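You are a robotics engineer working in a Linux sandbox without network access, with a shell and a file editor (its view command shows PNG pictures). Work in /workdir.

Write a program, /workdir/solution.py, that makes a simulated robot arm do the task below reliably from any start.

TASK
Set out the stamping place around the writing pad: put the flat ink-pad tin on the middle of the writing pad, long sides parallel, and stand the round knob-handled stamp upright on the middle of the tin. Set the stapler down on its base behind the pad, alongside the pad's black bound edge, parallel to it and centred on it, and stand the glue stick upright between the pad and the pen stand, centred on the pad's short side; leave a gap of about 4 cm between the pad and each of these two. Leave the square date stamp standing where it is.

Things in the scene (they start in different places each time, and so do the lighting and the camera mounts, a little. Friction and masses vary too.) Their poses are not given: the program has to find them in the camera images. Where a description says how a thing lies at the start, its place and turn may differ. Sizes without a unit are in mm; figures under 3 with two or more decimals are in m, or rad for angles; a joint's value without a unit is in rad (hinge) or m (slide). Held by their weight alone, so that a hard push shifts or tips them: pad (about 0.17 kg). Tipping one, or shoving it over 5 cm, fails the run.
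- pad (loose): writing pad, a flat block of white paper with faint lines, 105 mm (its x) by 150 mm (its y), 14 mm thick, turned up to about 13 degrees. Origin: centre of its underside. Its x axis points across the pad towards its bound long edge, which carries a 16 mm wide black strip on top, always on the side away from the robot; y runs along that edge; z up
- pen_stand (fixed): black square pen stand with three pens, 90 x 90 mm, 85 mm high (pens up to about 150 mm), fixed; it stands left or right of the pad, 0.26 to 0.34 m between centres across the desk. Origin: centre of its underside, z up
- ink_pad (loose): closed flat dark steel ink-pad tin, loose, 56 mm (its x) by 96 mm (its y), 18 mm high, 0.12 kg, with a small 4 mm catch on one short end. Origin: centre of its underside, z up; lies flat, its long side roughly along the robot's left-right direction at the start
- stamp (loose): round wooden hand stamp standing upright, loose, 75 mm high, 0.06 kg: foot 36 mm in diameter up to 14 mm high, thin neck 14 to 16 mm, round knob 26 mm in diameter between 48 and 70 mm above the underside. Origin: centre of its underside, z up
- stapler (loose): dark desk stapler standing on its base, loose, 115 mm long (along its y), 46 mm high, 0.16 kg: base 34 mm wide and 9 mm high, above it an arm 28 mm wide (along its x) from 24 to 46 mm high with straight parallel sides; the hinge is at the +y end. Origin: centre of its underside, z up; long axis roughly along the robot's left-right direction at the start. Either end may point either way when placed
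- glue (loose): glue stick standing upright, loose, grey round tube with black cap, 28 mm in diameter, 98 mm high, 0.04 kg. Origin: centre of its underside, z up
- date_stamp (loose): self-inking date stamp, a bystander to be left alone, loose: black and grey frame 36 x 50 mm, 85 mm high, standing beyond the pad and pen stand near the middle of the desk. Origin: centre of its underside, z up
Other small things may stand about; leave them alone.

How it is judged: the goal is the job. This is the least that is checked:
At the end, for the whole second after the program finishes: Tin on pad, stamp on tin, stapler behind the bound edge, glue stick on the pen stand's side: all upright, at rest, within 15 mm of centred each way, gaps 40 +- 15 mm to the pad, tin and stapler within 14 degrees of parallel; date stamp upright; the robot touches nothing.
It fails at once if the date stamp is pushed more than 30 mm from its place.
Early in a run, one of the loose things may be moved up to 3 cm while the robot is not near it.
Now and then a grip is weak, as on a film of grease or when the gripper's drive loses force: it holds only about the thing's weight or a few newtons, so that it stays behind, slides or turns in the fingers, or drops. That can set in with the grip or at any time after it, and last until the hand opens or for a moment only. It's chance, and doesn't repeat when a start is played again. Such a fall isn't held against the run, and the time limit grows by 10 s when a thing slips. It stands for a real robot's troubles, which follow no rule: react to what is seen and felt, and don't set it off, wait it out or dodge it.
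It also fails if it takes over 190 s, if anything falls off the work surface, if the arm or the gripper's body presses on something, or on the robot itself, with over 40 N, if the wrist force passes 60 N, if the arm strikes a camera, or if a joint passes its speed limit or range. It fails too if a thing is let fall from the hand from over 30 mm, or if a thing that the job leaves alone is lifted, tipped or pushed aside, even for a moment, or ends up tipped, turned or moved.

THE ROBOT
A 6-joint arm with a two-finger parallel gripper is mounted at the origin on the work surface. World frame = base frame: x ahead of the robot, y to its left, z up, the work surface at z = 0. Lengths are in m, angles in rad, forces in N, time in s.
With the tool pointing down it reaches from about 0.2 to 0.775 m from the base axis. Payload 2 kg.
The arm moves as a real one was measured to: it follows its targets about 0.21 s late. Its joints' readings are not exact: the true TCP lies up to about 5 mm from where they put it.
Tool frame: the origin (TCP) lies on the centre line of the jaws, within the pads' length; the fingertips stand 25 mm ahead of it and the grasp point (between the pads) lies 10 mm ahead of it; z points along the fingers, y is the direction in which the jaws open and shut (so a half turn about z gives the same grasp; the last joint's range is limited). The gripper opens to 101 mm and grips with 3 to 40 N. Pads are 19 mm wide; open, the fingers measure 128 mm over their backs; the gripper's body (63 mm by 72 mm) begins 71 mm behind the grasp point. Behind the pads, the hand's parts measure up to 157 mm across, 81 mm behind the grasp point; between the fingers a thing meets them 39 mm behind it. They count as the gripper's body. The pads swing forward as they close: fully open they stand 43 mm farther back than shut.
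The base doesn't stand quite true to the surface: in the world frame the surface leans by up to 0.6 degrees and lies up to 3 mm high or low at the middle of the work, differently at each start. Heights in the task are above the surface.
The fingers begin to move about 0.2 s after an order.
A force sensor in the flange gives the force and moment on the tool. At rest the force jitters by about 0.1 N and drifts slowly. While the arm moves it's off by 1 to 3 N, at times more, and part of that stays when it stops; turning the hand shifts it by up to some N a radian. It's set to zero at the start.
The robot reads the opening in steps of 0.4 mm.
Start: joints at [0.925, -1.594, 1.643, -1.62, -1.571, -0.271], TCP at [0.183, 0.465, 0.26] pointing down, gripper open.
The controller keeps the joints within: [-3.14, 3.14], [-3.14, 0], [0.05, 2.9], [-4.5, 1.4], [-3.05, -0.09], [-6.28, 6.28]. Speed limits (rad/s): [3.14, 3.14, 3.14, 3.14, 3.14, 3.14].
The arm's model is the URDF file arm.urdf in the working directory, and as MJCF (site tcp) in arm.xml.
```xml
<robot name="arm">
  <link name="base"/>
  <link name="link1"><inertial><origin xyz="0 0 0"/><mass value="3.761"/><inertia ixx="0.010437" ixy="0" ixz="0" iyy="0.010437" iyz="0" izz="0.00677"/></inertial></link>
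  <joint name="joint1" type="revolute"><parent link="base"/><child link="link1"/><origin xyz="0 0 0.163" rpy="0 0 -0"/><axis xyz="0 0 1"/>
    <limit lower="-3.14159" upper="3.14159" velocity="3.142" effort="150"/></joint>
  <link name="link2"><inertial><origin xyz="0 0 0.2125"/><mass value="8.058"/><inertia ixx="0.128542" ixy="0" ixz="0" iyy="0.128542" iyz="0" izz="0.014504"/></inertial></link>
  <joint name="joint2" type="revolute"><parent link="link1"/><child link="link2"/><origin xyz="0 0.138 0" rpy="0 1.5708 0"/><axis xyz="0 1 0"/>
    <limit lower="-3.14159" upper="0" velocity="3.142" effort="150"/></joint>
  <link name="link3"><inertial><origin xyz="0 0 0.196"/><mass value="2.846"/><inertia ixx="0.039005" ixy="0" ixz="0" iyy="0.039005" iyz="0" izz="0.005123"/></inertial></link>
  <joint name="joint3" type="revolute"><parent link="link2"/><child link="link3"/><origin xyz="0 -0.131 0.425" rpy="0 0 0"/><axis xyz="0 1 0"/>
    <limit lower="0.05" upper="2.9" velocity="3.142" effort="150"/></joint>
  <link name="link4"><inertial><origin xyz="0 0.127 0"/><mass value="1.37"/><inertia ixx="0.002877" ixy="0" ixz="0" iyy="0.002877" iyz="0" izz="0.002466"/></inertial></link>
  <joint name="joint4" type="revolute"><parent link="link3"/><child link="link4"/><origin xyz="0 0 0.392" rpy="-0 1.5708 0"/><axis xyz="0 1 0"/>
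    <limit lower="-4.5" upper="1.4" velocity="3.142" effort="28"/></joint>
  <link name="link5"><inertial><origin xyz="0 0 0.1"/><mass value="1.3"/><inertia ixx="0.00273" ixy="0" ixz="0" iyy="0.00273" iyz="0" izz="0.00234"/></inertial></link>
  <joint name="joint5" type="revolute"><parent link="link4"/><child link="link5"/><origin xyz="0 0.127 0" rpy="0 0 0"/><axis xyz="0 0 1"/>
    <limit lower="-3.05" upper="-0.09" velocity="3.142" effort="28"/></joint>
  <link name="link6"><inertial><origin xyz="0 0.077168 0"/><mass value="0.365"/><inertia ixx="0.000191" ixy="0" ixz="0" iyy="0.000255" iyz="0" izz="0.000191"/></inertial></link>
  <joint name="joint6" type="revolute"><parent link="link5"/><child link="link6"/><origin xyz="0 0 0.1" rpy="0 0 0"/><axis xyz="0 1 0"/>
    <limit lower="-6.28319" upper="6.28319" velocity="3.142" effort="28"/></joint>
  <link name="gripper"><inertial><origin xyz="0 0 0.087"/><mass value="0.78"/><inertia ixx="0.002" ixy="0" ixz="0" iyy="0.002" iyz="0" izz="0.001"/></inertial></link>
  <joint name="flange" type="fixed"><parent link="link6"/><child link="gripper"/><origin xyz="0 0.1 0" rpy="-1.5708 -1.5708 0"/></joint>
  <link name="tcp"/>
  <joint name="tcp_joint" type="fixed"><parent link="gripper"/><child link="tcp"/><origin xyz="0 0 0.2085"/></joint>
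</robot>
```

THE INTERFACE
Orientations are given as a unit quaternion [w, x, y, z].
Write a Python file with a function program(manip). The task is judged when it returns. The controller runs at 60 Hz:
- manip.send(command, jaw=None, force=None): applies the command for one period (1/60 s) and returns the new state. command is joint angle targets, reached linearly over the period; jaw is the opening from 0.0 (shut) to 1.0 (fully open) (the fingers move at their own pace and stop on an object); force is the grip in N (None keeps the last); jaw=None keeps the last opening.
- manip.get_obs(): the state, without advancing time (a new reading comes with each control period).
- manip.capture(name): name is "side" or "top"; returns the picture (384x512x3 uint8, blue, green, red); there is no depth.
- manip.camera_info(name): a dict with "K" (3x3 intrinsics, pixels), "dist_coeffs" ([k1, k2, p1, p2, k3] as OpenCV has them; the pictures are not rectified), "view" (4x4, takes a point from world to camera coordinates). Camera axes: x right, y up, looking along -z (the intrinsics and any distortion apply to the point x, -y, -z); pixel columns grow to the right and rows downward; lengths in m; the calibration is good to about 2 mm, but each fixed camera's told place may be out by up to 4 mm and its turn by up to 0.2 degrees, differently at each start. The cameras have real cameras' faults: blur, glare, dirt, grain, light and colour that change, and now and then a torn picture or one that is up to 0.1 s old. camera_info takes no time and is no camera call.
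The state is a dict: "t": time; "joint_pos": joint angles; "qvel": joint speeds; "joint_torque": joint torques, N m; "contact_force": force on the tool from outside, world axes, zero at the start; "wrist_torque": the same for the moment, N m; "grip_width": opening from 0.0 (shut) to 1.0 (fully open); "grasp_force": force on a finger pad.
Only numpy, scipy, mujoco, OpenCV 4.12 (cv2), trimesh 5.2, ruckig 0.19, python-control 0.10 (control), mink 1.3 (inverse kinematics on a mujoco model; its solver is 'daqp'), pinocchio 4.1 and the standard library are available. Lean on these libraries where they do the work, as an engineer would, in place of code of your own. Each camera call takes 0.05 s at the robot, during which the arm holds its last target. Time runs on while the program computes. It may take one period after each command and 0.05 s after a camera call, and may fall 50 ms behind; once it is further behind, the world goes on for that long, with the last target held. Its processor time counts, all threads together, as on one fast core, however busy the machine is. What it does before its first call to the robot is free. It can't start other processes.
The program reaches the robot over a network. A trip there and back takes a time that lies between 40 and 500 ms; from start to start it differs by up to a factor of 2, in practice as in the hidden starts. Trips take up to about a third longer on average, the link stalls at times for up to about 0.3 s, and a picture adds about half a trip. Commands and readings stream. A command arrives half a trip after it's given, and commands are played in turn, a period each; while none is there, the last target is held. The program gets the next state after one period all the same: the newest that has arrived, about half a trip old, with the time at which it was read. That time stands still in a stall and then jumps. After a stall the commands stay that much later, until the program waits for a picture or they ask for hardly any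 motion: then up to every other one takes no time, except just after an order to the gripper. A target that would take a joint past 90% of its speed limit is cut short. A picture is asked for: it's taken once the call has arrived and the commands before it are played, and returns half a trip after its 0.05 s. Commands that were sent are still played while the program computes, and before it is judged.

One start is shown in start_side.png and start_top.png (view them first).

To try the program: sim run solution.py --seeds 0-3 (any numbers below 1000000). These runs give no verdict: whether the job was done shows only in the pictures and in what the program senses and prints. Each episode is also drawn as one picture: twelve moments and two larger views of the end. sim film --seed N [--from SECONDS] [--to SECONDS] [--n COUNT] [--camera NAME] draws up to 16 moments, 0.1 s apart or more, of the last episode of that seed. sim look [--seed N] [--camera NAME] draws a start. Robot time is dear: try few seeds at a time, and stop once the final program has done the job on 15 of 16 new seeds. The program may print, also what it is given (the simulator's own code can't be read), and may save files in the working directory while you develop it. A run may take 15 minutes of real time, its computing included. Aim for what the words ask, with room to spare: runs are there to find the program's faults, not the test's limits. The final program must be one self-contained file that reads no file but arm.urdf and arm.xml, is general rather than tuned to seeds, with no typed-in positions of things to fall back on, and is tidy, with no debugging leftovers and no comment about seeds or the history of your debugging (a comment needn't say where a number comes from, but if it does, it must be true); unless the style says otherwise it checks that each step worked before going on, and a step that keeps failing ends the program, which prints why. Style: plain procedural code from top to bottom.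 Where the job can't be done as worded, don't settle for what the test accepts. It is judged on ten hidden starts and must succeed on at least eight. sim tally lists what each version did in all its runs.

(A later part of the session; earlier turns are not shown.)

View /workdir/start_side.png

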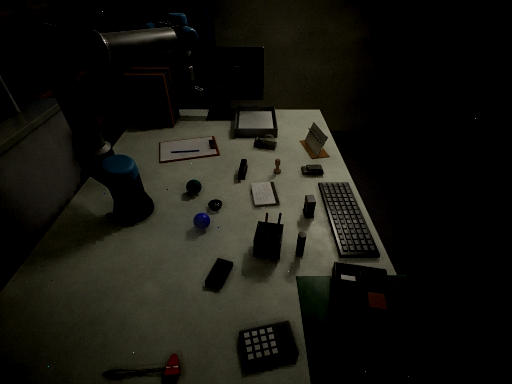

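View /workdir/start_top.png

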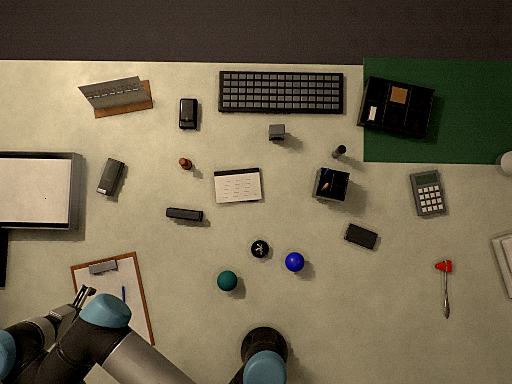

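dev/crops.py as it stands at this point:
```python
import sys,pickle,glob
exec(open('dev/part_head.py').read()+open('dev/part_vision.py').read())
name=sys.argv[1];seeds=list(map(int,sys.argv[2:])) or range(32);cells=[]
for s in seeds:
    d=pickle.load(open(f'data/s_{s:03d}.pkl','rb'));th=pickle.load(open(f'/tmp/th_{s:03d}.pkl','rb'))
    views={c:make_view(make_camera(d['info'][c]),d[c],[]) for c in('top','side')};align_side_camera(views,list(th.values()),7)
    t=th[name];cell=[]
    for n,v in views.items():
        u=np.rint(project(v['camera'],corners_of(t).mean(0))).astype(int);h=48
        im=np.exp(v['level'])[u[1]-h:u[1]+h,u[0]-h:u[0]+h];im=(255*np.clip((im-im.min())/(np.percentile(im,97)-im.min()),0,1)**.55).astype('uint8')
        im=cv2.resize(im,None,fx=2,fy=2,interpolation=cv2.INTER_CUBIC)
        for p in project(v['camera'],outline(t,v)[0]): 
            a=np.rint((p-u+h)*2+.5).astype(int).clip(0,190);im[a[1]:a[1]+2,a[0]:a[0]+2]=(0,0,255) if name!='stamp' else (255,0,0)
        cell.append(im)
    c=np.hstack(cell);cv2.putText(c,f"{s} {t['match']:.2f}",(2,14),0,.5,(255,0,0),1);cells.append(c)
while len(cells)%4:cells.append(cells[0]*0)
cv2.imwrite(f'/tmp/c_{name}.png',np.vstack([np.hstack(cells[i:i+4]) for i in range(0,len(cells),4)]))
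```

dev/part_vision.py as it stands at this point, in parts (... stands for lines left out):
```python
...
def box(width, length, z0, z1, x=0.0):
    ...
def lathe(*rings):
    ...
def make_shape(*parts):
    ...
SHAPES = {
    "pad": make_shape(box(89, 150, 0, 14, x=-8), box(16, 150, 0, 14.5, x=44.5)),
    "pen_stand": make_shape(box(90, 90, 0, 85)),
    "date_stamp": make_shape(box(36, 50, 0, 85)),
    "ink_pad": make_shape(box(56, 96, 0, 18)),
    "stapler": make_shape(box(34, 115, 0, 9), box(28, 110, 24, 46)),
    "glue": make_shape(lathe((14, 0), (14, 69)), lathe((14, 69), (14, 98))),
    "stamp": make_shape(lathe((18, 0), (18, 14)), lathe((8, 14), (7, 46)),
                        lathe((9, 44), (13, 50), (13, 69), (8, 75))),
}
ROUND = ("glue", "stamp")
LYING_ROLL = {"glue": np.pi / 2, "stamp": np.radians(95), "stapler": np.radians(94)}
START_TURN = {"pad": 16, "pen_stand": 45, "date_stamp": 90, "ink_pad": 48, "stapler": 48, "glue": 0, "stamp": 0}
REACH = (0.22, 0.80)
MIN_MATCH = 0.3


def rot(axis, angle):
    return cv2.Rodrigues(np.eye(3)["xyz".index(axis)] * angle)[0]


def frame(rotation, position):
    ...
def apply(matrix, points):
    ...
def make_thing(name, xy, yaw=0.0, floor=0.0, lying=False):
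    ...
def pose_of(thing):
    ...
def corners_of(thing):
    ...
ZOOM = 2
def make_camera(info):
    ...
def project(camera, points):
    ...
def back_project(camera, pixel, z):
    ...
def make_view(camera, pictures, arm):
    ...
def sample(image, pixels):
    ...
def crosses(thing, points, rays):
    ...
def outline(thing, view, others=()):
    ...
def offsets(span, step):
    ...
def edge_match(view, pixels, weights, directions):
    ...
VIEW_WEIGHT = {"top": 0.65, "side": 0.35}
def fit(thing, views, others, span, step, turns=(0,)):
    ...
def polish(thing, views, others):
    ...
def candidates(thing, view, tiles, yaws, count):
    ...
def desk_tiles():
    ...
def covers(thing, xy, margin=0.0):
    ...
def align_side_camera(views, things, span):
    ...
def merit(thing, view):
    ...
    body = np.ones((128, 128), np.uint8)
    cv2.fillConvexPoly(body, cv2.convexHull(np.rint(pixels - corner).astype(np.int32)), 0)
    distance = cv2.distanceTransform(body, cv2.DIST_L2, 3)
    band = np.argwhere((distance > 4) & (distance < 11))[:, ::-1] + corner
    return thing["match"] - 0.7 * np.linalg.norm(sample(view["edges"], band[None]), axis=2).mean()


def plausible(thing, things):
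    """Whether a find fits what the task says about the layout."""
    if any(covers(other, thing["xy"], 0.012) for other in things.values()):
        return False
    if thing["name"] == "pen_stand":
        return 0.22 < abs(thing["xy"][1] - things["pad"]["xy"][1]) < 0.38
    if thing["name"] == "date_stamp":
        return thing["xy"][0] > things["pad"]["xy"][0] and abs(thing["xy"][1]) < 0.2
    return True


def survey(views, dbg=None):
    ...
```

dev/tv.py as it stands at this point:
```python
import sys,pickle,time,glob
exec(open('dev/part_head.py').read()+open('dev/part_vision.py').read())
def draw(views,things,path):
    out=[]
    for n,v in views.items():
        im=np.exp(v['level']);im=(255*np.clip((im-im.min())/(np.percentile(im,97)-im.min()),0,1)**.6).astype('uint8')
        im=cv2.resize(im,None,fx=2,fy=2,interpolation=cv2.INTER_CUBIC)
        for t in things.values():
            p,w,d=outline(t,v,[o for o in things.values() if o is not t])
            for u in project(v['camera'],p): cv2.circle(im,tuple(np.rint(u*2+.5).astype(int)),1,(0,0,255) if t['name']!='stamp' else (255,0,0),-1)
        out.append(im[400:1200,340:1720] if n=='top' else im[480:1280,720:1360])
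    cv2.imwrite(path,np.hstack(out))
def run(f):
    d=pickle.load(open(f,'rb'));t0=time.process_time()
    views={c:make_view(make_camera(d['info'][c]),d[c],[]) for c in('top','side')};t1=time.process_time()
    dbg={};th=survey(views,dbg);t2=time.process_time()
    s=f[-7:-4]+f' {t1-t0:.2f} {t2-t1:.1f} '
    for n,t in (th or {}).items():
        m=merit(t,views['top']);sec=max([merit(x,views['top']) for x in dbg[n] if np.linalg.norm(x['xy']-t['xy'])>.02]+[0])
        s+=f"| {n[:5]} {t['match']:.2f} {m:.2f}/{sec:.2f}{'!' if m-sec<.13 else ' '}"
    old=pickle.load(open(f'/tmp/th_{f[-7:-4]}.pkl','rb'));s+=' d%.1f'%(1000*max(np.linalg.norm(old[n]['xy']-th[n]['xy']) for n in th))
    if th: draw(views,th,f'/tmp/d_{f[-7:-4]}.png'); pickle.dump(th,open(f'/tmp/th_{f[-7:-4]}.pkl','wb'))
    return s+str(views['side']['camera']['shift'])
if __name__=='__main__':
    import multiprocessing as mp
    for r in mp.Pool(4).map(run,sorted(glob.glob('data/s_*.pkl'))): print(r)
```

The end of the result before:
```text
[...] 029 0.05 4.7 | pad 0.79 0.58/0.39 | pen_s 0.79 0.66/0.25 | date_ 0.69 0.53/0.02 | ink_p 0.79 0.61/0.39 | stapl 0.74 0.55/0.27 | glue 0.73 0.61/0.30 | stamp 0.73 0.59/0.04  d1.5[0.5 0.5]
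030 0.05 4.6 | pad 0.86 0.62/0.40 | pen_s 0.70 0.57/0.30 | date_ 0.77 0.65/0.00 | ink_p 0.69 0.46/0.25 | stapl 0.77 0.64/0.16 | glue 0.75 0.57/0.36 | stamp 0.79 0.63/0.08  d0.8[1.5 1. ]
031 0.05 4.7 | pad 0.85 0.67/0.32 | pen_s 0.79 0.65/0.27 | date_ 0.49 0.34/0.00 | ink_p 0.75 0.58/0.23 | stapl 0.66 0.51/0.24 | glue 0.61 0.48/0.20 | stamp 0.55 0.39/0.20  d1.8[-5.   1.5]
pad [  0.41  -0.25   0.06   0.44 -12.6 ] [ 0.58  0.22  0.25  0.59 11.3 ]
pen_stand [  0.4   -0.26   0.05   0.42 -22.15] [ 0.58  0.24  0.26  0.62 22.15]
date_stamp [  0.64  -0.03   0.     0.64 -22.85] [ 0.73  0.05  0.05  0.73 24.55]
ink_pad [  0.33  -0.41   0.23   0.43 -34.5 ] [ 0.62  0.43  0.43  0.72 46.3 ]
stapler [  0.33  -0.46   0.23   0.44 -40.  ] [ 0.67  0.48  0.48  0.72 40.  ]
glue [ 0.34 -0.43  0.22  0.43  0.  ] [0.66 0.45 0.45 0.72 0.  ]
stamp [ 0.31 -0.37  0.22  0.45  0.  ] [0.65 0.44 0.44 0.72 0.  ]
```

```bash
cd /workdir; python - <<'E'
s=open('dev/part_vision.py').read()
s=s[:s.index('def plausible(')]
s=s.replace("MIN_MATCH = 0.3","MIN_MATCH = 0.36")
s=s.replace('ROUND = ("glue", "stamp")','JOBS = ("ink_pad", "stapler", "glue", "stamp")\nROUND = ("glue", "stamp")')
s+='''def plausible(find, things):
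    """Whether a find at the start fits what the task says about the layout."""
    if any(covers(other, find["xy"], 0.012) or covers(find, other["xy"]) for other in things.values()):
        return False
    if find["name"] == "pen_stand":
        return 0.22 < abs(find["xy"][1] - things["pad"]["xy"][1]) < 0.38
    if find["name"] == "date_stamp":
        return find["xy"][0] > things["pad"]["xy"][0] and abs(find["xy"][1]) < 0.2
    return True


def survey(views):
    """Find the things at the start; one that doesn't show well enough is left out."""
    things, used = {}, {"top": views["top"]}
    for group in (("pad",), ("pen_stand",), ("date_stamp",), JOBS):
        finds = []
        for name in group:
            yaws = np.radians(np.linspace(-START_TURN[name], START_TURN[name], START_TURN[name] // 4 + 1))
            rough = candidates(make_thing(name, (0, 0)), views["top"], desk_tiles(), yaws, 40)
            finds += [polish(find, used, things.values()) for find in [f for f in rough if plausible(f, things)][:12]]
        for find in sorted(finds, key=lambda find: -merit(find, views["top"])):
            if find["name"] not in things and find["match"] > MIN_MATCH and plausible(find, things):
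                things[find["name"]] = find
        if any(name not in things for name in group):
            break
        if "pen_stand" in things:
            align_side_camera(views, list(things.values()), 7 if len(used) == 1 else 2)
            used = views
    return things


def others_than(name, things):
    return [thing for thing in things.values() if thing["name"] != name]


def on_its_floor(thing, things):
    """The thing at the height of what lies under its middle."""
    supports = {"pad": JOBS, "ink_pad": ("stapler", *ROUND)}
    heights = [corners_of(things[below])[:, 2].max() for below, above in supports.items()
               if thing["name"] in above and covers(things[below], thing["xy"])]
    return dict(thing, floor=max(heights, default=0.0))


def with_cap_as_top(glue, view):
    """A lying glue stick's outline is the same both ways round; the darker end is its top."""
    axis = apply(pose_of(glue), np.outer(np.linspace(0.006, 0.092, 18), [0, 0, 1]))
    across = np.outer([-0.007, 0, 0.007], pose_of(glue)[:3, 1])
    level = sample(view["level"], project(view["camera"], axis[:, None] + across)).mean(axis=(1, 2))
    return dict(glue, yaw=glue["yaw"] + np.pi * (level[-5:].mean() > level[:5].mean()))


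def search(thing, views, things, first_view):
    """Places near the given one where the thing may be, standing or lying, and wasn't at first."""
    name, others, finds = thing["name"], others_than(thing["name"], things), []
    tiles = [tile for tile in desk_tiles() if np.linalg.norm(tile - thing["xy"]) < 0.3]
    for lying in (False, True)[:1 + (name in LYING_ROLL)]:
        if name in ROUND and not lying:
            yaws = [0.0]
        else:
            yaws = np.radians(np.arange(0, 360 if lying and name != "glue" else 180, 9))
        for find in candidates(make_thing(name, (0, 0), lying=lying), views["top"], tiles, yaws, 16):
            if any(covers(other, find["xy"]) for other in others if other["name"] not in ("pad", "ink_pad")):
                continue
            find = polish(fit(on_its_floor(find, things), views, others, 0.009, 0.003), views, others)
            now, before = (fit(find, {"top": view}, (), 0.001, 0.001)["match"] for view in (views["top"], first_view))
            if before < 0.75 * now:
                finds.append(find)
    return finds


def follow(thing, views, others):
    """Fit a thing that is still about where it was, or has been pushed a little."""
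    near = polish(thing, views, others)
    if near["match"] > 0.85 * thing["match"]:
        return near
    pushed = polish(fit(thing, views, others, 0.036, 0.003, range(-18, 19, 6)), views, others)
    return pushed if pushed["match"] > near["match"] + 0.03 else near


def track(things, views, first_view, handled):
    """Bring the things' poses up to date. Returns the names of those that are not to be seen."""
    missing = []
    for name in ("pad", *JOBS):
        before, others = things[name], others_than(name, things)
        thing = follow(on_its_floor(before, things), views, others)
        if name in JOBS and thing["match"] < (0.8 if name == handled else 0.6) * before["match"]:
            thing = max([thing, *search(before, views, things, first_view)], key=lambda find: find["match"])
        if name == "glue" and thing["lying"]:
            thing = with_cap_as_top(thing, views["top"])
        if thing["match"] > MIN_MATCH:
            things[name] = thing
        else:
            missing.append(name)
    return missing


'''
open('dev/part_vision.py','w').write(s)
E
cat > dev/part_rest.py <<'E'
# ---------------------------------------------------------------- the arm

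PERIOD = 1 / 60
FULL_OPENING = 0.101
GRIP_FORCE = 16.0
TRAVEL_HEIGHT = 0.20        # of the grasp point; the fingertips then clear the pens
DOWN = np.array([[0, 1, 0], [1, 0, 0], [0, 0, -1.0]])       # tool down, jaws along x

MODEL = mujoco.MjModel.from_xml_path("arm.xml")
ARM = mink.Configuration(MODEL)
TCP_TASK = mink.FrameTask("tcp", "site", position_cost=1.0, orientation_cost=0.3)
ARM_LIMITS = [mink.ConfigurationLimit(MODEL)]


def forward(q):
    ARM.update(q)
    return ARM.get_transform_frame_to_world("tcp", "site").as_matrix()


def inverse(pose, q):
    """Joint angles for a TCP pose, on the same branch as q. None if it is out of reach."""
    ARM.update(q)
    TCP_TASK.set_target(mink.SE3.from_matrix(pose))
    for _ in range(80):
        if np.abs(TCP_TASK.compute_error(ARM)).max() < 1e-5:
            return ARM.q
        step = mink.solve_ik(ARM, [TCP_TASK], 1.0, "daqp", damping=1e-6, limits=ARM_LIMITS)
        ARM.integrate_inplace(step * min(1, 0.25 / (np.abs(step).max() + 1e-12)), 1.0)
    return None


def facing(pose):
    """A tool-down posture turned towards a pose, to start the inverse kinematics from."""
    bearing = np.arctan2(pose[1, 3], pose[0, 3]) - 0.25
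    return np.array([bearing, -1.5, 1.8, -1.87, -np.pi / 2, bearing - np.pi / 2])


def arm_capsules(q):
    """The arm as capsules (end, end, radius), to leave it out of the pictures."""
    tcp = forward(q)
    joints = [ARM.data.body(f"link{k}").xpos.copy() for k in range(2, 7)] + [ARM.data.body("gripper").xpos.copy()]
    elbow = joints[1] + 0.131 * ARM.data.body("link2").xmat.reshape(3, 3)[:, 1]
    chain = [joints[0], elbow, *joints[1:], apply(tcp, np.array([0, 0, -0.06]))]
    fingers = [(*apply(tcp, np.array([[0, 0.055 * s, -0.05], [0, 0.04 * s, 0.01]])), 0.025) for s in (-1, 1)]
    return [(a, b, 0.065) for a, b in zip(chain, chain[1:])] + fingers


def swing(opening):
    """How far the pads stand behind their shut position; they ride on 55 mm parallelogram links."""
    return 0.055 * (np.sqrt(1 - 0.058 ** 2) - np.sqrt(1 - (0.058 + opening / 0.11) ** 2))


def profile(length, speed, acceleration):
    """The share of a smooth rest-to-rest move that is done after each control period."""
    request, trajectory = ruckig.InputParameter(1), ruckig.Trajectory(1)
    request.target_position = [length + 1e-6]
    request.max_velocity, request.max_acceleration, request.max_jerk = [speed], [acceleration], [8 * acceleration]
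    ruckig.Ruckig(1).calculate(request, trajectory)
    times = np.arange(PERIOD, trajectory.duration + PERIOD, PERIOD)
    return [min(1.0, trajectory.at_time(min(t, trajectory.duration))[0][0] / (length + 1e-6)) for t in times]


def send(robot, q, opening=None):
    if q is None:
        raise RuntimeError("a point of the path is out of reach")
    robot["q"] = q
    if opening is None:
        robot["state"] = robot["manip"].send(q)
    else:
        robot["state"] = robot["manip"].send(q, jaw=opening / FULL_OPENING, force=GRIP_FORCE)


def hold(robot, seconds):
    """Keep still for a time. Returns the mean upward force on the tool."""
    forces = []
    for _ in range(round(seconds / PERIOD)):
        send(robot, robot["q"])
        forces.append(robot["state"]["contact_force"][2])
    return np.mean(forces)


def settle(robot):
    """Wait for the arm to catch up with its target. Returns the upward force on the tool at rest."""
    for _ in range(40):
        hold(robot, 0.05)
        if np.abs(robot["state"]["joint_pos"] - robot["q"]).max() < 0.001:
            break
    return hold(robot, 0.1)


def opening_of(robot):
    return robot["state"]["grip_width"] * FULL_OPENING


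def set_jaws(robot, opening):
    """Move the fingers and wait until they are there or rest on something."""
    send(robot, robot["q"], opening)
    for _ in range(60):
        before = opening_of(robot), robot["state"]["t"]
        hold(robot, 0.05)
        stopped = opening_of(robot) == before[0] and robot["state"]["t"] > before[1]
        if abs(opening_of(robot) - opening) < 0.002 or (opening == 0 and stopped and robot["state"]["grasp_force"] > 1):
            break


def move_joints(robot, goal):
    if goal is None:
        raise RuntimeError("a pose is out of reach")
    start = robot["q"]
    for share in profile(np.abs(goal - start).max(), 1.4, 3.0):
        send(robot, start + share * (goal - start))


def along(start, goal, shares, bend=None):
    """Poses between two poses; the way bends towards the point bend if there is one."""
    s = np.asarray(shares)[:, None]
    bend = (start[:3, 3] + goal[:3, 3]) / 2 if bend is None else bend
    turn = Rotation.from_matrix(goal[:3, :3] @ start[:3, :3].T).as_rotvec()
    poses = np.tile(np.eye(4), (len(s), 1, 1))
    poses[:, :3, :3] = Rotation.from_rotvec(s * turn).as_matrix() @ start[:3, :3]
    poses[:, :3, 3] = (1 - s) ** 2 * start[:3, 3] + 2 * s * (1 - s) * bend + s ** 2 * goal[:3, 3]
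    return poses


def turn_between(a, b):
    return np.arccos(np.clip((np.trace(a[:3, :3].T @ b[:3, :3]) - 1) / 2, -1, 1))


def move(robot, goal, speed, bend=None, go_on=lambda: True):
    """Move the TCP to a pose. Stops early and returns False if go_on does."""
    start = forward(robot["q"])
    grid = np.linspace(0, 1, 41)
    steps = np.linalg.norm(np.diff(along(start, goal, grid, bend)[:, :3, 3], axis=0), axis=1)
    distance = np.r_[0, np.cumsum(np.maximum(steps, turn_between(start, goal) * speed / 0.9 / 40) + 1e-9)]
    shares = np.interp(profile(distance[-1], speed, 3 * speed), distance / distance[-1], grid)
    for pose in along(start, goal, shares, bend):
        send(robot, inverse(pose, robot["q"]))
        if not go_on():
            return False
    return True


def raised(pose, height):
    return frame(pose[:3, :3], pose[:3, 3] + [0, 0, height])


def at_height(pose, z):
    return raised(pose, z - pose[2, 3])


def touch_down(robot, depth):
    """Creep down until the tool meets something, at most by depth. Returns whether it did.

    Arm and desk are stiff and the readings come late, so the target is never allowed more than
    a millimetre ahead of the reported position: that bounds the force whatever the link does.
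    """
    rest_force, start = settle(robot), forward(robot["q"])
    reported = forward(robot["state"]["joint_pos"])[2, 3]
    drop, deadline = 0.0, robot["state"]["t"] + 4 + depth / 0.001
    while drop < depth and robot["state"]["t"] < deadline:
        done = reported - forward(robot["state"]["joint_pos"])[2, 3]
        if robot["state"]["contact_force"][2] - rest_force > 4:
            send(robot, inverse(raised(start, -done), robot["q"]))
            return True
        drop = max(drop, min(drop + 0.003 * PERIOD, done + 0.0011))
        send(robot, inverse(raised(start, -drop), robot["q"]))
    return False


def rise(robot):
    pose = forward(robot["q"])
    if pose[2, 3] < TRAVEL_HEIGHT:
        move(robot, at_height(pose, TRAVEL_HEIGHT), 0.3)


def park(robot):
    """Draw the hand back towards the base, out of both cameras' way."""
    rise(robot)
    x, y = forward(robot["q"])[:2, 3]
    bearing = np.copysign(max(abs(np.arctan2(y, x)), 0.75), y)
    pose = frame(rot("z", bearing / 2) @ DOWN, [0.3 * np.cos(bearing), 0.3 * np.sin(bearing), TRAVEL_HEIGHT + 0.04])
    move_joints(robot, inverse(pose, facing(pose)))


def look(robot, count):
    hold(robot, 0.3)
    arm = arm_capsules(robot["q"])
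    return {name: make_view(camera, [robot["manip"].capture(name) for _ in range(count)], arm)
            for name, camera in robot["cameras"].items()}


# ---------------------------------------------------------------- planning

GAP = 0.04
GRIP_WIDTH = {"ink_pad": 0.056, "stapler": 0.028, "glue": 0.028, "stamp": 0.026}
OPEN_WIDTH = {"ink_pad": 0.084, "stapler": 0.060, "glue": 0.064, "stamp": 0.062}
GRIP_HEIGHT = {"ink_pad": 0.018, "stapler": 0.035, "glue": 0.076, "stamp": 0.059}
CARRY_SPEED = {"ink_pad": 0.2, "stapler": 0.2, "glue": 0.14, "stamp": 0.17}
TIP_GAP = 0.003             # between fingertips and desk when a flat or lying thing is gripped
CARRY_HEIGHT = 0.045        # enough that a thing which stays behind comes free of the fingers
PEN_HEIGHT = 0.155
CLUTTER_HEIGHT = 0.07       # assumed for whatever else shows on the desk
CELL, MAP_CELLS = 0.004, 500


def target_of(name, things):
    """The thing as it is to stand."""
    pad, tin = things["pad"], things["ink_pad"]
    x_axis, y_axis = rot("z", pad["yaw"])[:2, :2].T
    side = np.sign((things["pen_stand"]["xy"] - pad["xy"]) @ y_axis)
    xy, floor = {"ink_pad": (pad["xy"], 0.014),
                 "stamp": (tin["xy"], 0.032),
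                 "stapler": (pad["xy"] + x_axis * (0.0525 + GAP + 0.017), 0.0),
                 "glue": (pad["xy"] + side * y_axis * (0.075 + GAP + 0.014), 0.0)}[name]
    return make_thing(name, xy, pad["yaw"], floor)


def in_place(name, things, tolerance):
    thing, target = things[name], target_of(name, things)
    error = (thing["xy"] - target["xy"]) @ rot("z", target["yaw"])[:2, :2]
    askew = name not in ROUND and abs(np.sin(thing["yaw"] - target["yaw"])) > 12 * tolerance
    return not thing["lying"] and not askew and np.abs(error).max() < tolerance


def cells(points):
    return np.clip(np.rint(points[..., :2] / CELL) + MAP_CELLS // 2, 0, MAP_CELLS - 1).astype(np.int32)


def widen(heights, margin):
    return cv2.dilate(heights, cv2.getStructuringElement(cv2.MORPH_ELLIPSE, (2 * round(margin / CELL) + 1,) * 2))


def clutter_map(view, things):
    """Heights for the dark patches of the top view that are none of the known things."""
    level = view["level"].min(axis=2)
    dark = cv2.morphologyEx(level, cv2.MORPH_BLACKHAT, np.ones((61, 61))) > 0.55
    dark = (dark * view["free"]).astype(np.uint8)
    for thing in things.values():
        hull = cv2.convexHull(np.rint(project(view["camera"], corners_of(thing))).astype(np.int32))
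        cv2.fillConvexPoly(dark, hull, 0)
        cv2.polylines(dark, [hull], True, 0, 13)
    dark = cv2.morphologyEx(dark, cv2.MORPH_OPEN, np.ones((4, 4)))
    ys, xs = (np.mgrid[:MAP_CELLS, :MAP_CELLS] - MAP_CELLS // 2) * CELL
    ground = np.dstack([xs, ys, np.full_like(xs, CLUTTER_HEIGHT / 2)])
    return CLUTTER_HEIGHT * (sample(dark, project(view["camera"], ground)) > 0).astype(np.float32)


def height_maps(things, clutter):
    """What the hand must keep above: with the least margin, and with room to spare."""
    heights = np.zeros((MAP_CELLS, MAP_CELLS), np.float32)
    for thing in sorted(things, key=lambda thing: corners_of(thing)[:, 2].max() + (thing["name"] == "pen_stand")):
        corners = corners_of(thing)
        top = PEN_HEIGHT if thing["name"] == "pen_stand" else corners[:, 2].max()
        cv2.fillConvexPoly(heights, cv2.convexHull(cells(corners)), float(top))
    return widen(heights, 0.004), widen(np.maximum(heights, clutter), 0.016)


def hand_points(opening, gripped):
    """Points on the hand's underside, about the middle of the pads as they stand on the thing."""
    def patch(xs, ys, z):
        return [(x, s * y, z) for x in xs for y in ys for s in (-1, 1)]

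    tip, half = 0.015 + swing(gripped) - swing(opening), opening / 2
    points = patch((-0.0095, 0.0095), (half, half + 0.0135), tip)
    points += patch((-0.015, 0, 0.015), (half, half + 0.014, half + 0.028), tip - 0.033)
    for z, radius in ((-0.071, 0.032), (-0.11, 0.034), (-0.16, 0.045), (-0.23, 0.06), (-0.32, 0.07)):
        points += patch((-radius, -radius / 2, 0, radius / 2, radius), (0, 0.02, 0.04), z + swing(gripped))
    return np.array(points)


def shortfall(heights, poses, points):
    """How far each of the points would have to rise at each pose to be above the height map."""
    world = points @ np.swapaxes(poses[..., :3, :3], -1, -2) + poses[..., None, :3, 3]
    index = cells(world)
    return heights[index[..., 1], index[..., 0]] - world[..., 2]


def grips(thing, unsure):
    """Hand poses that grip the thing, each with a cost."""
    name, pose = thing["name"], pose_of(thing)
    centre = apply(pose, np.array([0, 0, GRIP_HEIGHT[name]]))
    if thing["lying"]:
        heading = rot("z", thing["yaw"])
        for lean, cost in ((45, 0), (30, 0.5), (60, 0.5), (15, 2)):
            rotation = heading @ rot("y", np.radians(lean)) @ rot("z", np.pi / 2) @ DOWN
            lowest = (hand_points(GRIP_WIDTH[name], GRIP_WIDTH[name]) @ rotation[2]).min()
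            for half_turn in (0, np.pi):
                yield frame(rotation @ rot("z", half_turn), [*centre[:2], thing["floor"] + TIP_GAP - lowest]), cost
    elif name in ROUND:
        for yaw in np.radians(range(-105, 106, 15)):
            rotation = rot("z", yaw) @ DOWN
            yield frame(rotation, centre), np.sqrt(rotation[:2, 0] @ unsure @ rotation[:2, 0]) / 0.003
    else:
        for shift, half_turn in itertools.product((0, -0.01, 0.01, -0.02, 0.02), (0, np.pi)):
            yield frame(rot("z", thing["yaw"] + half_turn) @ DOWN, centre + shift * pose[:3, 1]), 100 * abs(shift)


def tcp_pose(robot, name, hand):
    """The TCP pose to command so that the pads close on the thing at a pose seen by the cameras."""
    position = hand[:3, 3] - hand[:3, 2] * (0.010 - swing(GRIP_WIDTH[name])) - [*robot["offset"], -robot["desk"]]
    return frame(hand[:3, :3], position)


def reachable(pose):
    """Whether the arm gets to a pose and above it without stretching out or folding its wrist."""
    wrist = pose[:3, 3] - 0.31 * pose[:3, 2]
    postures = [inverse(p, facing(pose)) for p in (pose, at_height(pose, TRAVEL_HEIGHT))]
    return np.hypot(*wrist[:2]) > 0.26 and all(
        q is not None and q[2] > 0.35 and -2.75 < q[4] < -0.4 and -3.3 < q[3] < -0.3 for q in postures)


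def plan_job(robot, name, things, clutter):
    """Hand poses to pick the thing up and to set it down. None if there is no room for that."""
    thing, target, width = things[name], target_of(name, things), GRIP_WIDTH[name]
    tight, roomy = height_maps(others_than(name, things), clutter)
    by_touch = name == "ink_pad" or thing["lying"]

    def crowding(hand, points, allowance):
        if shortfall(tight, hand, points).max() > allowance:
            return np.inf
        return 3 * np.sum(shortfall(tight, hand, points) > 0) + 0.4 * np.sum(shortfall(roomy, hand, points) > 0)

    fingers = np.vstack([hand_points(opening, width) for opening in (OPEN_WIDTH[name], width)])
    letting_go = hand_points(width + 0.016, width)
    yaws = np.radians(range(0, 360, 15 if name in ROUND else 180))
    landings = [pose_of(dict(target, yaw=target["yaw"] + yaw)) for yaw in yaws]
    options = []
    for pick, cost in grips(thing, robot["unsure"]):
        cost += crowding(pick, fingers, 0.013 * by_touch) + 0.4 * turn_between(pick, DOWN) ** 2
        in_hand = np.linalg.inv(pick) @ pose_of(thing)
        for landing in landings:
            place = landing @ np.linalg.inv(in_hand)
            options.append((cost + crowding(place, letting_go, 0) + 0.3 * turn_between(pick, place) ** 2
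                            + 0.2 * turn_between(place, DOWN) ** 2, pick, place, in_hand))
    for cost, pick, place, in_hand in sorted(options, key=lambda option: option[0])[:60]:
        if cost == np.inf or shortfall(tight, landings[0], SHAPES[name]["points"]).max() > 0.002:
            break
        if all(reachable(tcp_pose(robot, name, hand)) for hand in (pick, place)):
            load = np.vstack([hand_points(width, width), apply(in_hand, SHAPES[name]["points"][::3])])
            pick_top = shortfall(tight, pick, hand_points(OPEN_WIDTH[name], width)).max()
            return {"name": name, "pick": pick, "place": place, "cost": cost, "by_touch": by_touch,
                    "lying": thing["lying"], "pick_top": pick_top, "floor": thing["floor"], "seen": thing["xy"],
                    "load": load, "heights": roomy}
    return None


def plan_route(job):
    """The carrying height and the bend of a short route that needs little height."""
    pick, place = job["pick"], job["place"]
    span = np.linalg.norm((place - pick)[:2, 3])
    z = max(pick[2, 3], place[2, 3])
    ends = at_height(pick, z), at_height(place, z)
    least = CARRY_HEIGHT - 0.5 * abs(pick[2, 3] - place[2, 3])
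    best = None
    for shift in offsets(0.4, 0.05):
        if np.linalg.norm(shift) > span:
            continue
        bend = (ends[0] + ends[1])[:3, 3] / 2 + [*shift, 0]
        poses = along(*ends, np.linspace(0, 1, 45), bend)
        radii = np.linalg.norm(poses[:, :2, 3], axis=1)
        if shift.any() and (radii.min() < min(0.3, *radii[[0, -1]]) or radii.max() > max(0.74, *radii[[0, -1]])):
            continue
        lift = max(least, shortfall(job["heights"], poses, job["load"]).max() + 0.02)
        cost = lift + 0.1 * np.linalg.norm(shift)
        if best is None or cost < best[0]:
            best = cost, z + lift, bend + [0, 0, lift]
    return best[1:]


# ---------------------------------------------------------------- the job

MAX_TRIES = 5


def pick_up(robot, job):
    """Go down and grip. Returns how much higher than planned the hand took hold, or None."""
    name = job["name"]
    pose, higher = tcp_pose(robot, name, job["pick"]), 0.0
    if job["by_touch"]:
        margin = 0.008 if robot["desk_known"] else 0.012
        move(robot, raised(pose, max(job["pick_top"], -0.02) + margin), 0.2)
        if not touch_down(robot, 2 * margin + max(0, job["pick_top"] + TIP_GAP)):
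            raise RuntimeError(f"no desk to be felt beside the {name}")
        closing = (swing(OPEN_WIDTH[name]) - swing(GRIP_WIDTH[name])) * -pose[2, 2]
        higher = forward(robot["q"])[2, 3] + closing + TIP_GAP - pose[2, 3]
        move(robot, raised(pose, higher), 0.1)
        if not robot["desk_known"]:
            robot["desk"], robot["desk_known"], higher = higher, True, 0.0
    else:
        move(robot, pose, 0.2)
    hold(robot, 0.15)
    set_jaws(robot, 0.0)
    hold(robot, 0.15)
    return higher if abs(opening_of(robot) - GRIP_WIDTH[name]) < 0.007 else None


def carry_and_set_down(robot, job, route, higher):
    """Returns whether the thing stayed in the hand until it stood."""
    name, (z, bend) = job["name"], route

    def held():
        return opening_of(robot) > GRIP_WIDTH[name] / 2

    def aloft(hand):
        return raised(tcp_pose(robot, name, at_height(hand, z)), max(higher, 0))

    start, end = aloft(job["pick"]), aloft(job["place"])
    bend = bend + (start + end)[:3, 3] / 2 - (at_height(job["pick"], z) + at_height(job["place"], z))[:3, 3] / 2
    if not move(robot, start, 0.12, go_on=held):
        return False
    settle(robot)
    if not (held() and move(robot, end, CARRY_SPEED[name], bend, held)):
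        return False
    free_force = settle(robot)
    margin = 0.003 + 0.008 * np.linalg.norm((end - start)[:2, 3]) + 0.006 * job["lying"]
    landing = raised(tcp_pose(robot, name, job["place"]), margin + (0 if job["lying"] else higher))
    if not (held() and move(robot, landing, 0.06, go_on=held)):
        return False
    if settle(robot) - free_force < 7:
        touch_down(robot, 2 * margin + 0.006)
    return held()


def learn_offset(robot, job, placed):
    """Refine where the cameras see the hand from where the thing came to stand.

    The jaws centre the thing, so the offset shows along them; across them it cancels between
    picking and placing, as far as the hand wasn't turned.
    """
    miss = placed["xy"] - job["goal"]
    if job["lying"] or placed["lying"] or np.linalg.norm(miss) > 0.016:
        return
    shows = np.eye(2) - np.outer(job["place"][:2, 0], job["pick"][:2, 0])
    unsure = robot["unsure"]
    gain = unsure @ shows.T @ np.linalg.inv(shows @ unsure @ shows.T + 0.002 ** 2 * np.eye(2))
    robot["offset"] = robot["offset"] + gain @ miss
    robot["unsure"] = unsure - gain @ shows @ unsure + 0.001 ** 2 * np.eye(2)


def anything_moved(things, views):
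    for name in ("pad", *JOBS):
        others = others_than(name, things)
        there = fit(things[name], views, others, 0.003, 0.001)
        if there["sight"] > 0.25 and there["match"] < 0.85 * things[name]["match"]:
            now = follow(things[name], views, others)
            if np.linalg.norm(now["xy"] - there["xy"]) > 0.005 and now["match"] > there["match"] + 0.12:
                print(f"the {name} has moved")
                return True
    return False


def next_job(robot, things, clutter, waiting, tries):
    """The plan for the first waiting thing that has room, or else for the least crowded one."""
    jobs = []
    for name in sorted(waiting, key=tries.get):
        if (name == "stamp" and "ink_pad" in waiting) or tries[name] >= MAX_TRIES:
            continue
        if name == "stapler" and things[name]["lying"]:
            print("the stapler lies on its side, and this hand can't right it")
            continue
        job = plan_job(robot, name, things, clutter)
        if job is not None:
            jobs.append(dict(job, goal=target_of(name, things)["xy"]))
            if job["cost"] < 8:
                break
    if not jobs:
        raise RuntimeError(f"no room, reach or tries left for: {', '.join(waiting)}")
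    return min(jobs, key=lambda job: job["cost"])


def set_out(robot):
    for _ in range(3):
        views = look(robot, 3)
        things = survey(views)
        if len(things) == len(SHAPES):
            break
    else:
        raise RuntimeError(f"can't make out the {next(name for name in SHAPES if name not in things)}")
    first_view = views["top"]
    clutter = clutter_map(first_view, things)
    tries, done, second_looks = dict.fromkeys(JOBS, 0), [], 0

    while True:
        # A thing once accepted gets a wider tolerance, so that noise doesn't reopen its job.
        done = [name for name in JOBS if in_place(name, things, 0.010 if name in done else 0.006)]
        waiting = [name for name in JOBS if name not in done]
        if not waiting:
            print("all four things are in place")
            return
        job = next_job(robot, things, clutter, waiting, tries)
        name, route, placed = job["name"], plan_route(job), False

        above = at_height(tcp_pose(robot, name, job["pick"]), TRAVEL_HEIGHT)
        send(robot, robot["q"], OPEN_WIDTH[name])
        move_joints(robot, inverse(above, facing(above)))
        if second_looks < 3 and anything_moved(things, look(robot, 1)):
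            second_looks += 1
        else:
            tries[name] += 1
            higher = pick_up(robot, job)
            if higher is None:
                print(f"no proper grip on the {name}")
                set_jaws(robot, OPEN_WIDTH[name])
            elif carry_and_set_down(robot, job, route, higher):
                set_jaws(robot, min(opening_of(robot) + 0.016, FULL_OPENING))
                things[name], placed = dict(target_of(name, things), match=things[name]["match"]), True
            else:
                print(f"the {name} slipped out of the hand")
                things[name] = dict(things[name], xy=forward(robot["q"])[:2, 3])

        park(robot)
        for _ in range(3):
            missing = track(things, look(robot, 2), first_view, name)
            if not missing:
                break
        else:
            raise RuntimeError(f"lost sight of: {', '.join(missing)}")
        if placed:
            learn_offset(robot, job, things[name])


def program(manip):
    state = manip.get_obs()
    robot = {"manip": manip, "state": state, "q": np.array(state["joint_pos"]),
             "cameras": {name: make_camera(manip.camera_info(name)) for name in ("top", "side")},
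             "offset": np.zeros(2), "unsure": 0.005 ** 2 * np.eye(2), "desk": 0.0, "desk_known": False}
    try:
        set_out(robot)
    except RuntimeError as reason:
        print(f"stopped: {reason}")
    hold(robot, 0.3)
E
cat dev/part_head.py dev/part_vision.py dev/part_rest.py > solution.py
cat > dev/tp.py <<'E'
import sys,pickle,time,glob
sys.path.insert(0,'.')
from solution import *
def run(f):
    d=pickle.load(open(f,'rb'))
    q0=np.array([0.925, -1.594, 1.643, -1.62, -1.571, -0.271])
    views={c:make_view(make_camera(d['info'][c]),d[c],arm_capsules(q0)) for c in('top','side')}
    th=survey(views); old=pickle.load(open(f'/tmp/th_{f[-7:-4]}.pkl','rb'))
    s=f[-7:-4]+' d%.1f'%(1000*max(np.linalg.norm(old[n]['xy']-th[n]['xy']) for n in old))
    cl=clutter_map(views['top'],th)
    robot={"offset": np.zeros(2), "unsure": 0.005 ** 2 * np.eye(2), "desk": 0.0}
    im=(height_maps(th.values(),cl)[1]*1500).astype('uint8');im=cv2.cvtColor(im,cv2.COLOR_GRAY2BGR)
    w=list(JOBS);t0=time.process_time()
    while w:
        try: j=next_job(robot,th,cl,w,dict.fromkeys(JOBS,0))
        except RuntimeError as e: s+=str(e);break
        z,b=plan_route(j);n=j['name'];w.remove(n);th[n]=target_of(n,th)
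        cv2.polylines(im,[cells(along(j['pick'],j['place'],np.linspace(0,1,20),b)[:,:3,3])],False,(0,0,255))
        s+=f" | {n[:6]:6} c{j['cost']:4.1f} h{1000*(z-j['pick'][2,3]):3.0f} y{np.degrees(np.arctan2(j['pick'][1,1],j['pick'][0,1])):4.0f}>{np.degrees(np.arctan2(j['place'][1,1],j['place'][0,1])):4.0f}"
    return s+' %.1fs'%(time.process_time()-t0),im[90:410,290:470].transpose(1,0,2)[::-1,::-1]
if __name__=='__main__':
    import multiprocessing as mp
    R=mp.Pool(4).map(run,sorted(glob.glob('data/s_*.pkl')))
    for r in R: print(r[0])
    cv2.imwrite('/tmp/maps.png',np.vstack([np.hstack([r[1] for r in R[i:i+4]]) for i in range(0,32,4)]))
E
OMP_NUM_THREADS=1 OPENBLAS_NUM_THREADS=1 python dev/tp.py
```

View /tmp/maps.png

```text
000 d0.7 | ink_pa c 0.0 h 52 y  -1> -13 | glue   c 1.7 h 81 y   0>   2 | stamp  c 1.7 h 61 y   0>   2no room, reach or tries left for: stapler 0.2s
001 d0.0 | ink_pa c 0.0 h 90 y   2>  11 | staple c 0.3 h 45 y  40>  11 | glue   c 2.0 h 45 y  45>  26 | stamp  c 1.7 h 61 y   0>  -4 0.2s
002 d0.7 | ink_pa c 0.1 h 90 y  18> -10 | glue   c 1.7 h 52 y   0>   4 | staple c 2.2 h 90 y -32> -10 | stamp  c 1.7 h 66 y   0>   4 0.3s
003 d0.7 | ink_pa c 0.0 h 90 y   2>   2 | staple c 0.1 h 45 y -18>   2 | glue   c 1.7 h 52 y   0>   2 | stamp  c 1.7 h 61 y   0>   2 0.3s
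004 d0.0 | ink_pa c 0.0 h 52 y  -7> -10 | staple c 0.0 h 45 y -14> -10 | glue   c 1.7 h 45 y   0>   4 | stamp  c 1.7 h 61 y   0>   4 0.3s
005 d0.8 | ink_pa c 0.8 h 52 y   6>  -6 | staple c 0.0 h 90 y -14>  -6 | glue   c 1.7 h 52 y   0>  -6 | stamp  c 1.7 h 61 y   0>  -6 0.3s
006 d488.3 | staple c 1.2 h 90 y   6>  16 | glue   c 3.5 h 90 y  15> -29 | ink_pa c10.5 h 90 y  -9>  16 | stamp  c 1.7 h118 y   0>   1 0.4s
007 d1.7 | ink_pa c 0.1 h 52 y -26>  -7 | staple c 0.0 h 45 y  -2>  -7 | glue   c 1.7 h 52 y   0>  -7 | stamp  c 1.7 h 61 y   0>  -7 0.3s
008 d0.8 | ink_pa c 0.3 h 54 y -33>   7 | staple c 7.6 h 90 y  -1>   7 | glue   c 4.6 h 45 y  60>  37 | stamp  c 1.7 h 61 y   0>   7 0.2s
009 d0.0 | ink_pa c 0.1 h 52 y -14>   6 | staple c 0.0 h 52 y  -2>   6 | glue   c 1.7 h105 y   0>   6 | stamp  c 1.7 h 61 y   0>   6 0.2s
010 d0.0 | ink_pa c 1.0 h 52 y  -4> -10 | staple c 2.5 h 52 y  13> -10 | glue   c 1.7 h 52 y   0>   5 | stamp  c 2.6 h 61 y -30> -25 0.2s
011 d0.0 | ink_pa c 0.2 h 52 y  24> -12 | staple c 0.3 h 52 y  30> -12 | glue   c 1.7 h 45 y   0>   3 | stamp  c 1.7 h 61 y   0>   3 0.3s
012 d0.0 | ink_pa c 0.0 h 90 y -14>  -8 | glue   c 2.0 h 90 y -45> -23 | stamp  c 1.7 h 61 y   0>   7 | staple c 8.5 h 70 y  16>  -8 0.3s
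013 d0.0 | ink_pa c 0.0 h 66 y -15>  -6 | staple c 1.5 h 45 y -29>  -6 | glue   c 1.7 h 52 y   0>  -6 | stamp  c 1.7 h 61 y   0>  -6 0.3s
014 d0.0 | ink_pa c 0.0 h 90 y  -9>   9 | staple c 0.0 h 52 y  -1>   9 | glue   c 1.7 h 52 y   0>  -6 | stamp  c 1.7 h 61 y   0>  -6 0.3s
015 d0.0 | ink_pa c 0.1 h 90 y  15> -11 | staple c 6.9 h 90 y -18> -11 | glue   c 1.7 h 52 y   0>   4 | stamp  c 1.7 h 66 y   0>   4 0.4s
016 d0.7 | ink_pa c 0.0 h 52 y   2>  -4 | glue   c 1.7 h 52 y   0>  -4 | stamp  c 1.7 h 61 y   0>  -4 | staple c11.8 h 70 y  26>  -4 0.4s
017 d0.5 | ink_pa c 0.0 h 52 y -15>  -3 | staple c 0.0 h 45 y  -2>  -3 | glue   c 1.7 h 45 y   0>  -3 | stamp  c 1.7 h 61 y   0>  -3 0.2s
018 d1.1 | ink_pa c 0.0 h 52 y   3> -11 | staple c 0.0 h 45 y   0> -11 | glue   c 1.7 h 45 y -15> -11 | stamp  c 1.7 h 61 y   0>   4 0.2s
019 d3.3 | ink_pa c 0.0 h 52 y -13> -11 | staple c 0.2 h 45 y -35> -11 | glue   c 1.7 h 81 y   0>   4 | stamp  c 1.7 h 61 y   0>   4 0.2s
020 d2.1 | ink_pa c 0.2 h 52 y -27>   1 | staple c 0.8 h 95 y  10>   1 | glue   c 1.7 h 52 y   0>   1 | stamp  c 1.7 h 76 y -15> -14 0.4s
021 d0.7 | ink_pa c 0.0 h 52 y   1> -10 | staple c 0.1 h 52 y  10> -11 | glue   c 1.7 h 81 y   0>   4 | stamp  c 1.7 h 90 y -15> -11 0.2s
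022 d1.1 | ink_pa c 0.0 h 52 y   1>   4 | staple c 0.0 h 45 y  -5>   4 | glue   c 1.7 h 45 y   0>   4 | stamp  c 1.7 h 61 y   0>   4 0.2s
023 d2.7 | ink_pa c 0.6 h 81 y -35> -10 | staple c 0.0 h 52 y   2> -10 | glue   c 1.7 h 45 y   0>   5 | stamp  c 1.7 h 61 y   0>   5 0.3s
024 d1.3 | ink_pa c 0.0 h 52 y   9>  -0 | staple c 0.4 h 90 y   9>  -0 | glue   c 1.7 h 52 y   0>   0 | stamp  c 1.7 h 61 y   0>   0 0.3s
025 d0.7 | ink_pa c 0.0 h 90 y -16>  -3 | glue   c 1.7 h 45 y   0>  -3 | stamp  c 1.7 h 61 y   0>  -3 | staple c 8.8 h 90 y  -7>  -3 0.3s
026 d0.0 | ink_pa c 0.0 h 52 y  12>   5 | staple c 0.1 h105 y -22>   6 | glue   c 1.7 h 52 y   0>   6 | stamp  c 1.7 h 61 y   0>   6 0.3s
027 d0.7 | ink_pa c 0.4 h 52 y  41>  -5 | staple c 1.0 h105 y -10>  -5 | glue   c 1.7 h 52 y   0>  -5 | stamp  c 1.7 h 61 y   0>  -5 0.3s
028 d0.0 | ink_pa c 0.4 h 52 y  37> -11 | glue   c 1.7 h 45 y   0>   4 | stamp  c 1.7 h 61 y   0>   4no room, reach or tries left for: stapler 0.2s
029 d0.0 | ink_pa c 0.0 h 66 y   4>  -6 | staple c 0.1 h 45 y  13>  -6 | glue   c 1.7 h 45 y   0>  -6 | stamp  c 1.7 h 61 y   0>  -6 0.3s
030 d1.1 | staple c 0.4 h 45 y -40>   2 | glue   c 1.7 h 45 y   0>   2 | ink_pa c12.8 h 90 y  46>   2 | stamp  c 1.7 h 61 y   0>   2 0.3s
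031 d0.0 | ink_pa c 0.1 h 52 y -19>  -1 | staple c 0.3 h 52 y  38>  -1 | glue   c 1.7 h 90 y   0>  -1 | stamp  c 1.7 h 90 y   0>  -1 0.3s
```

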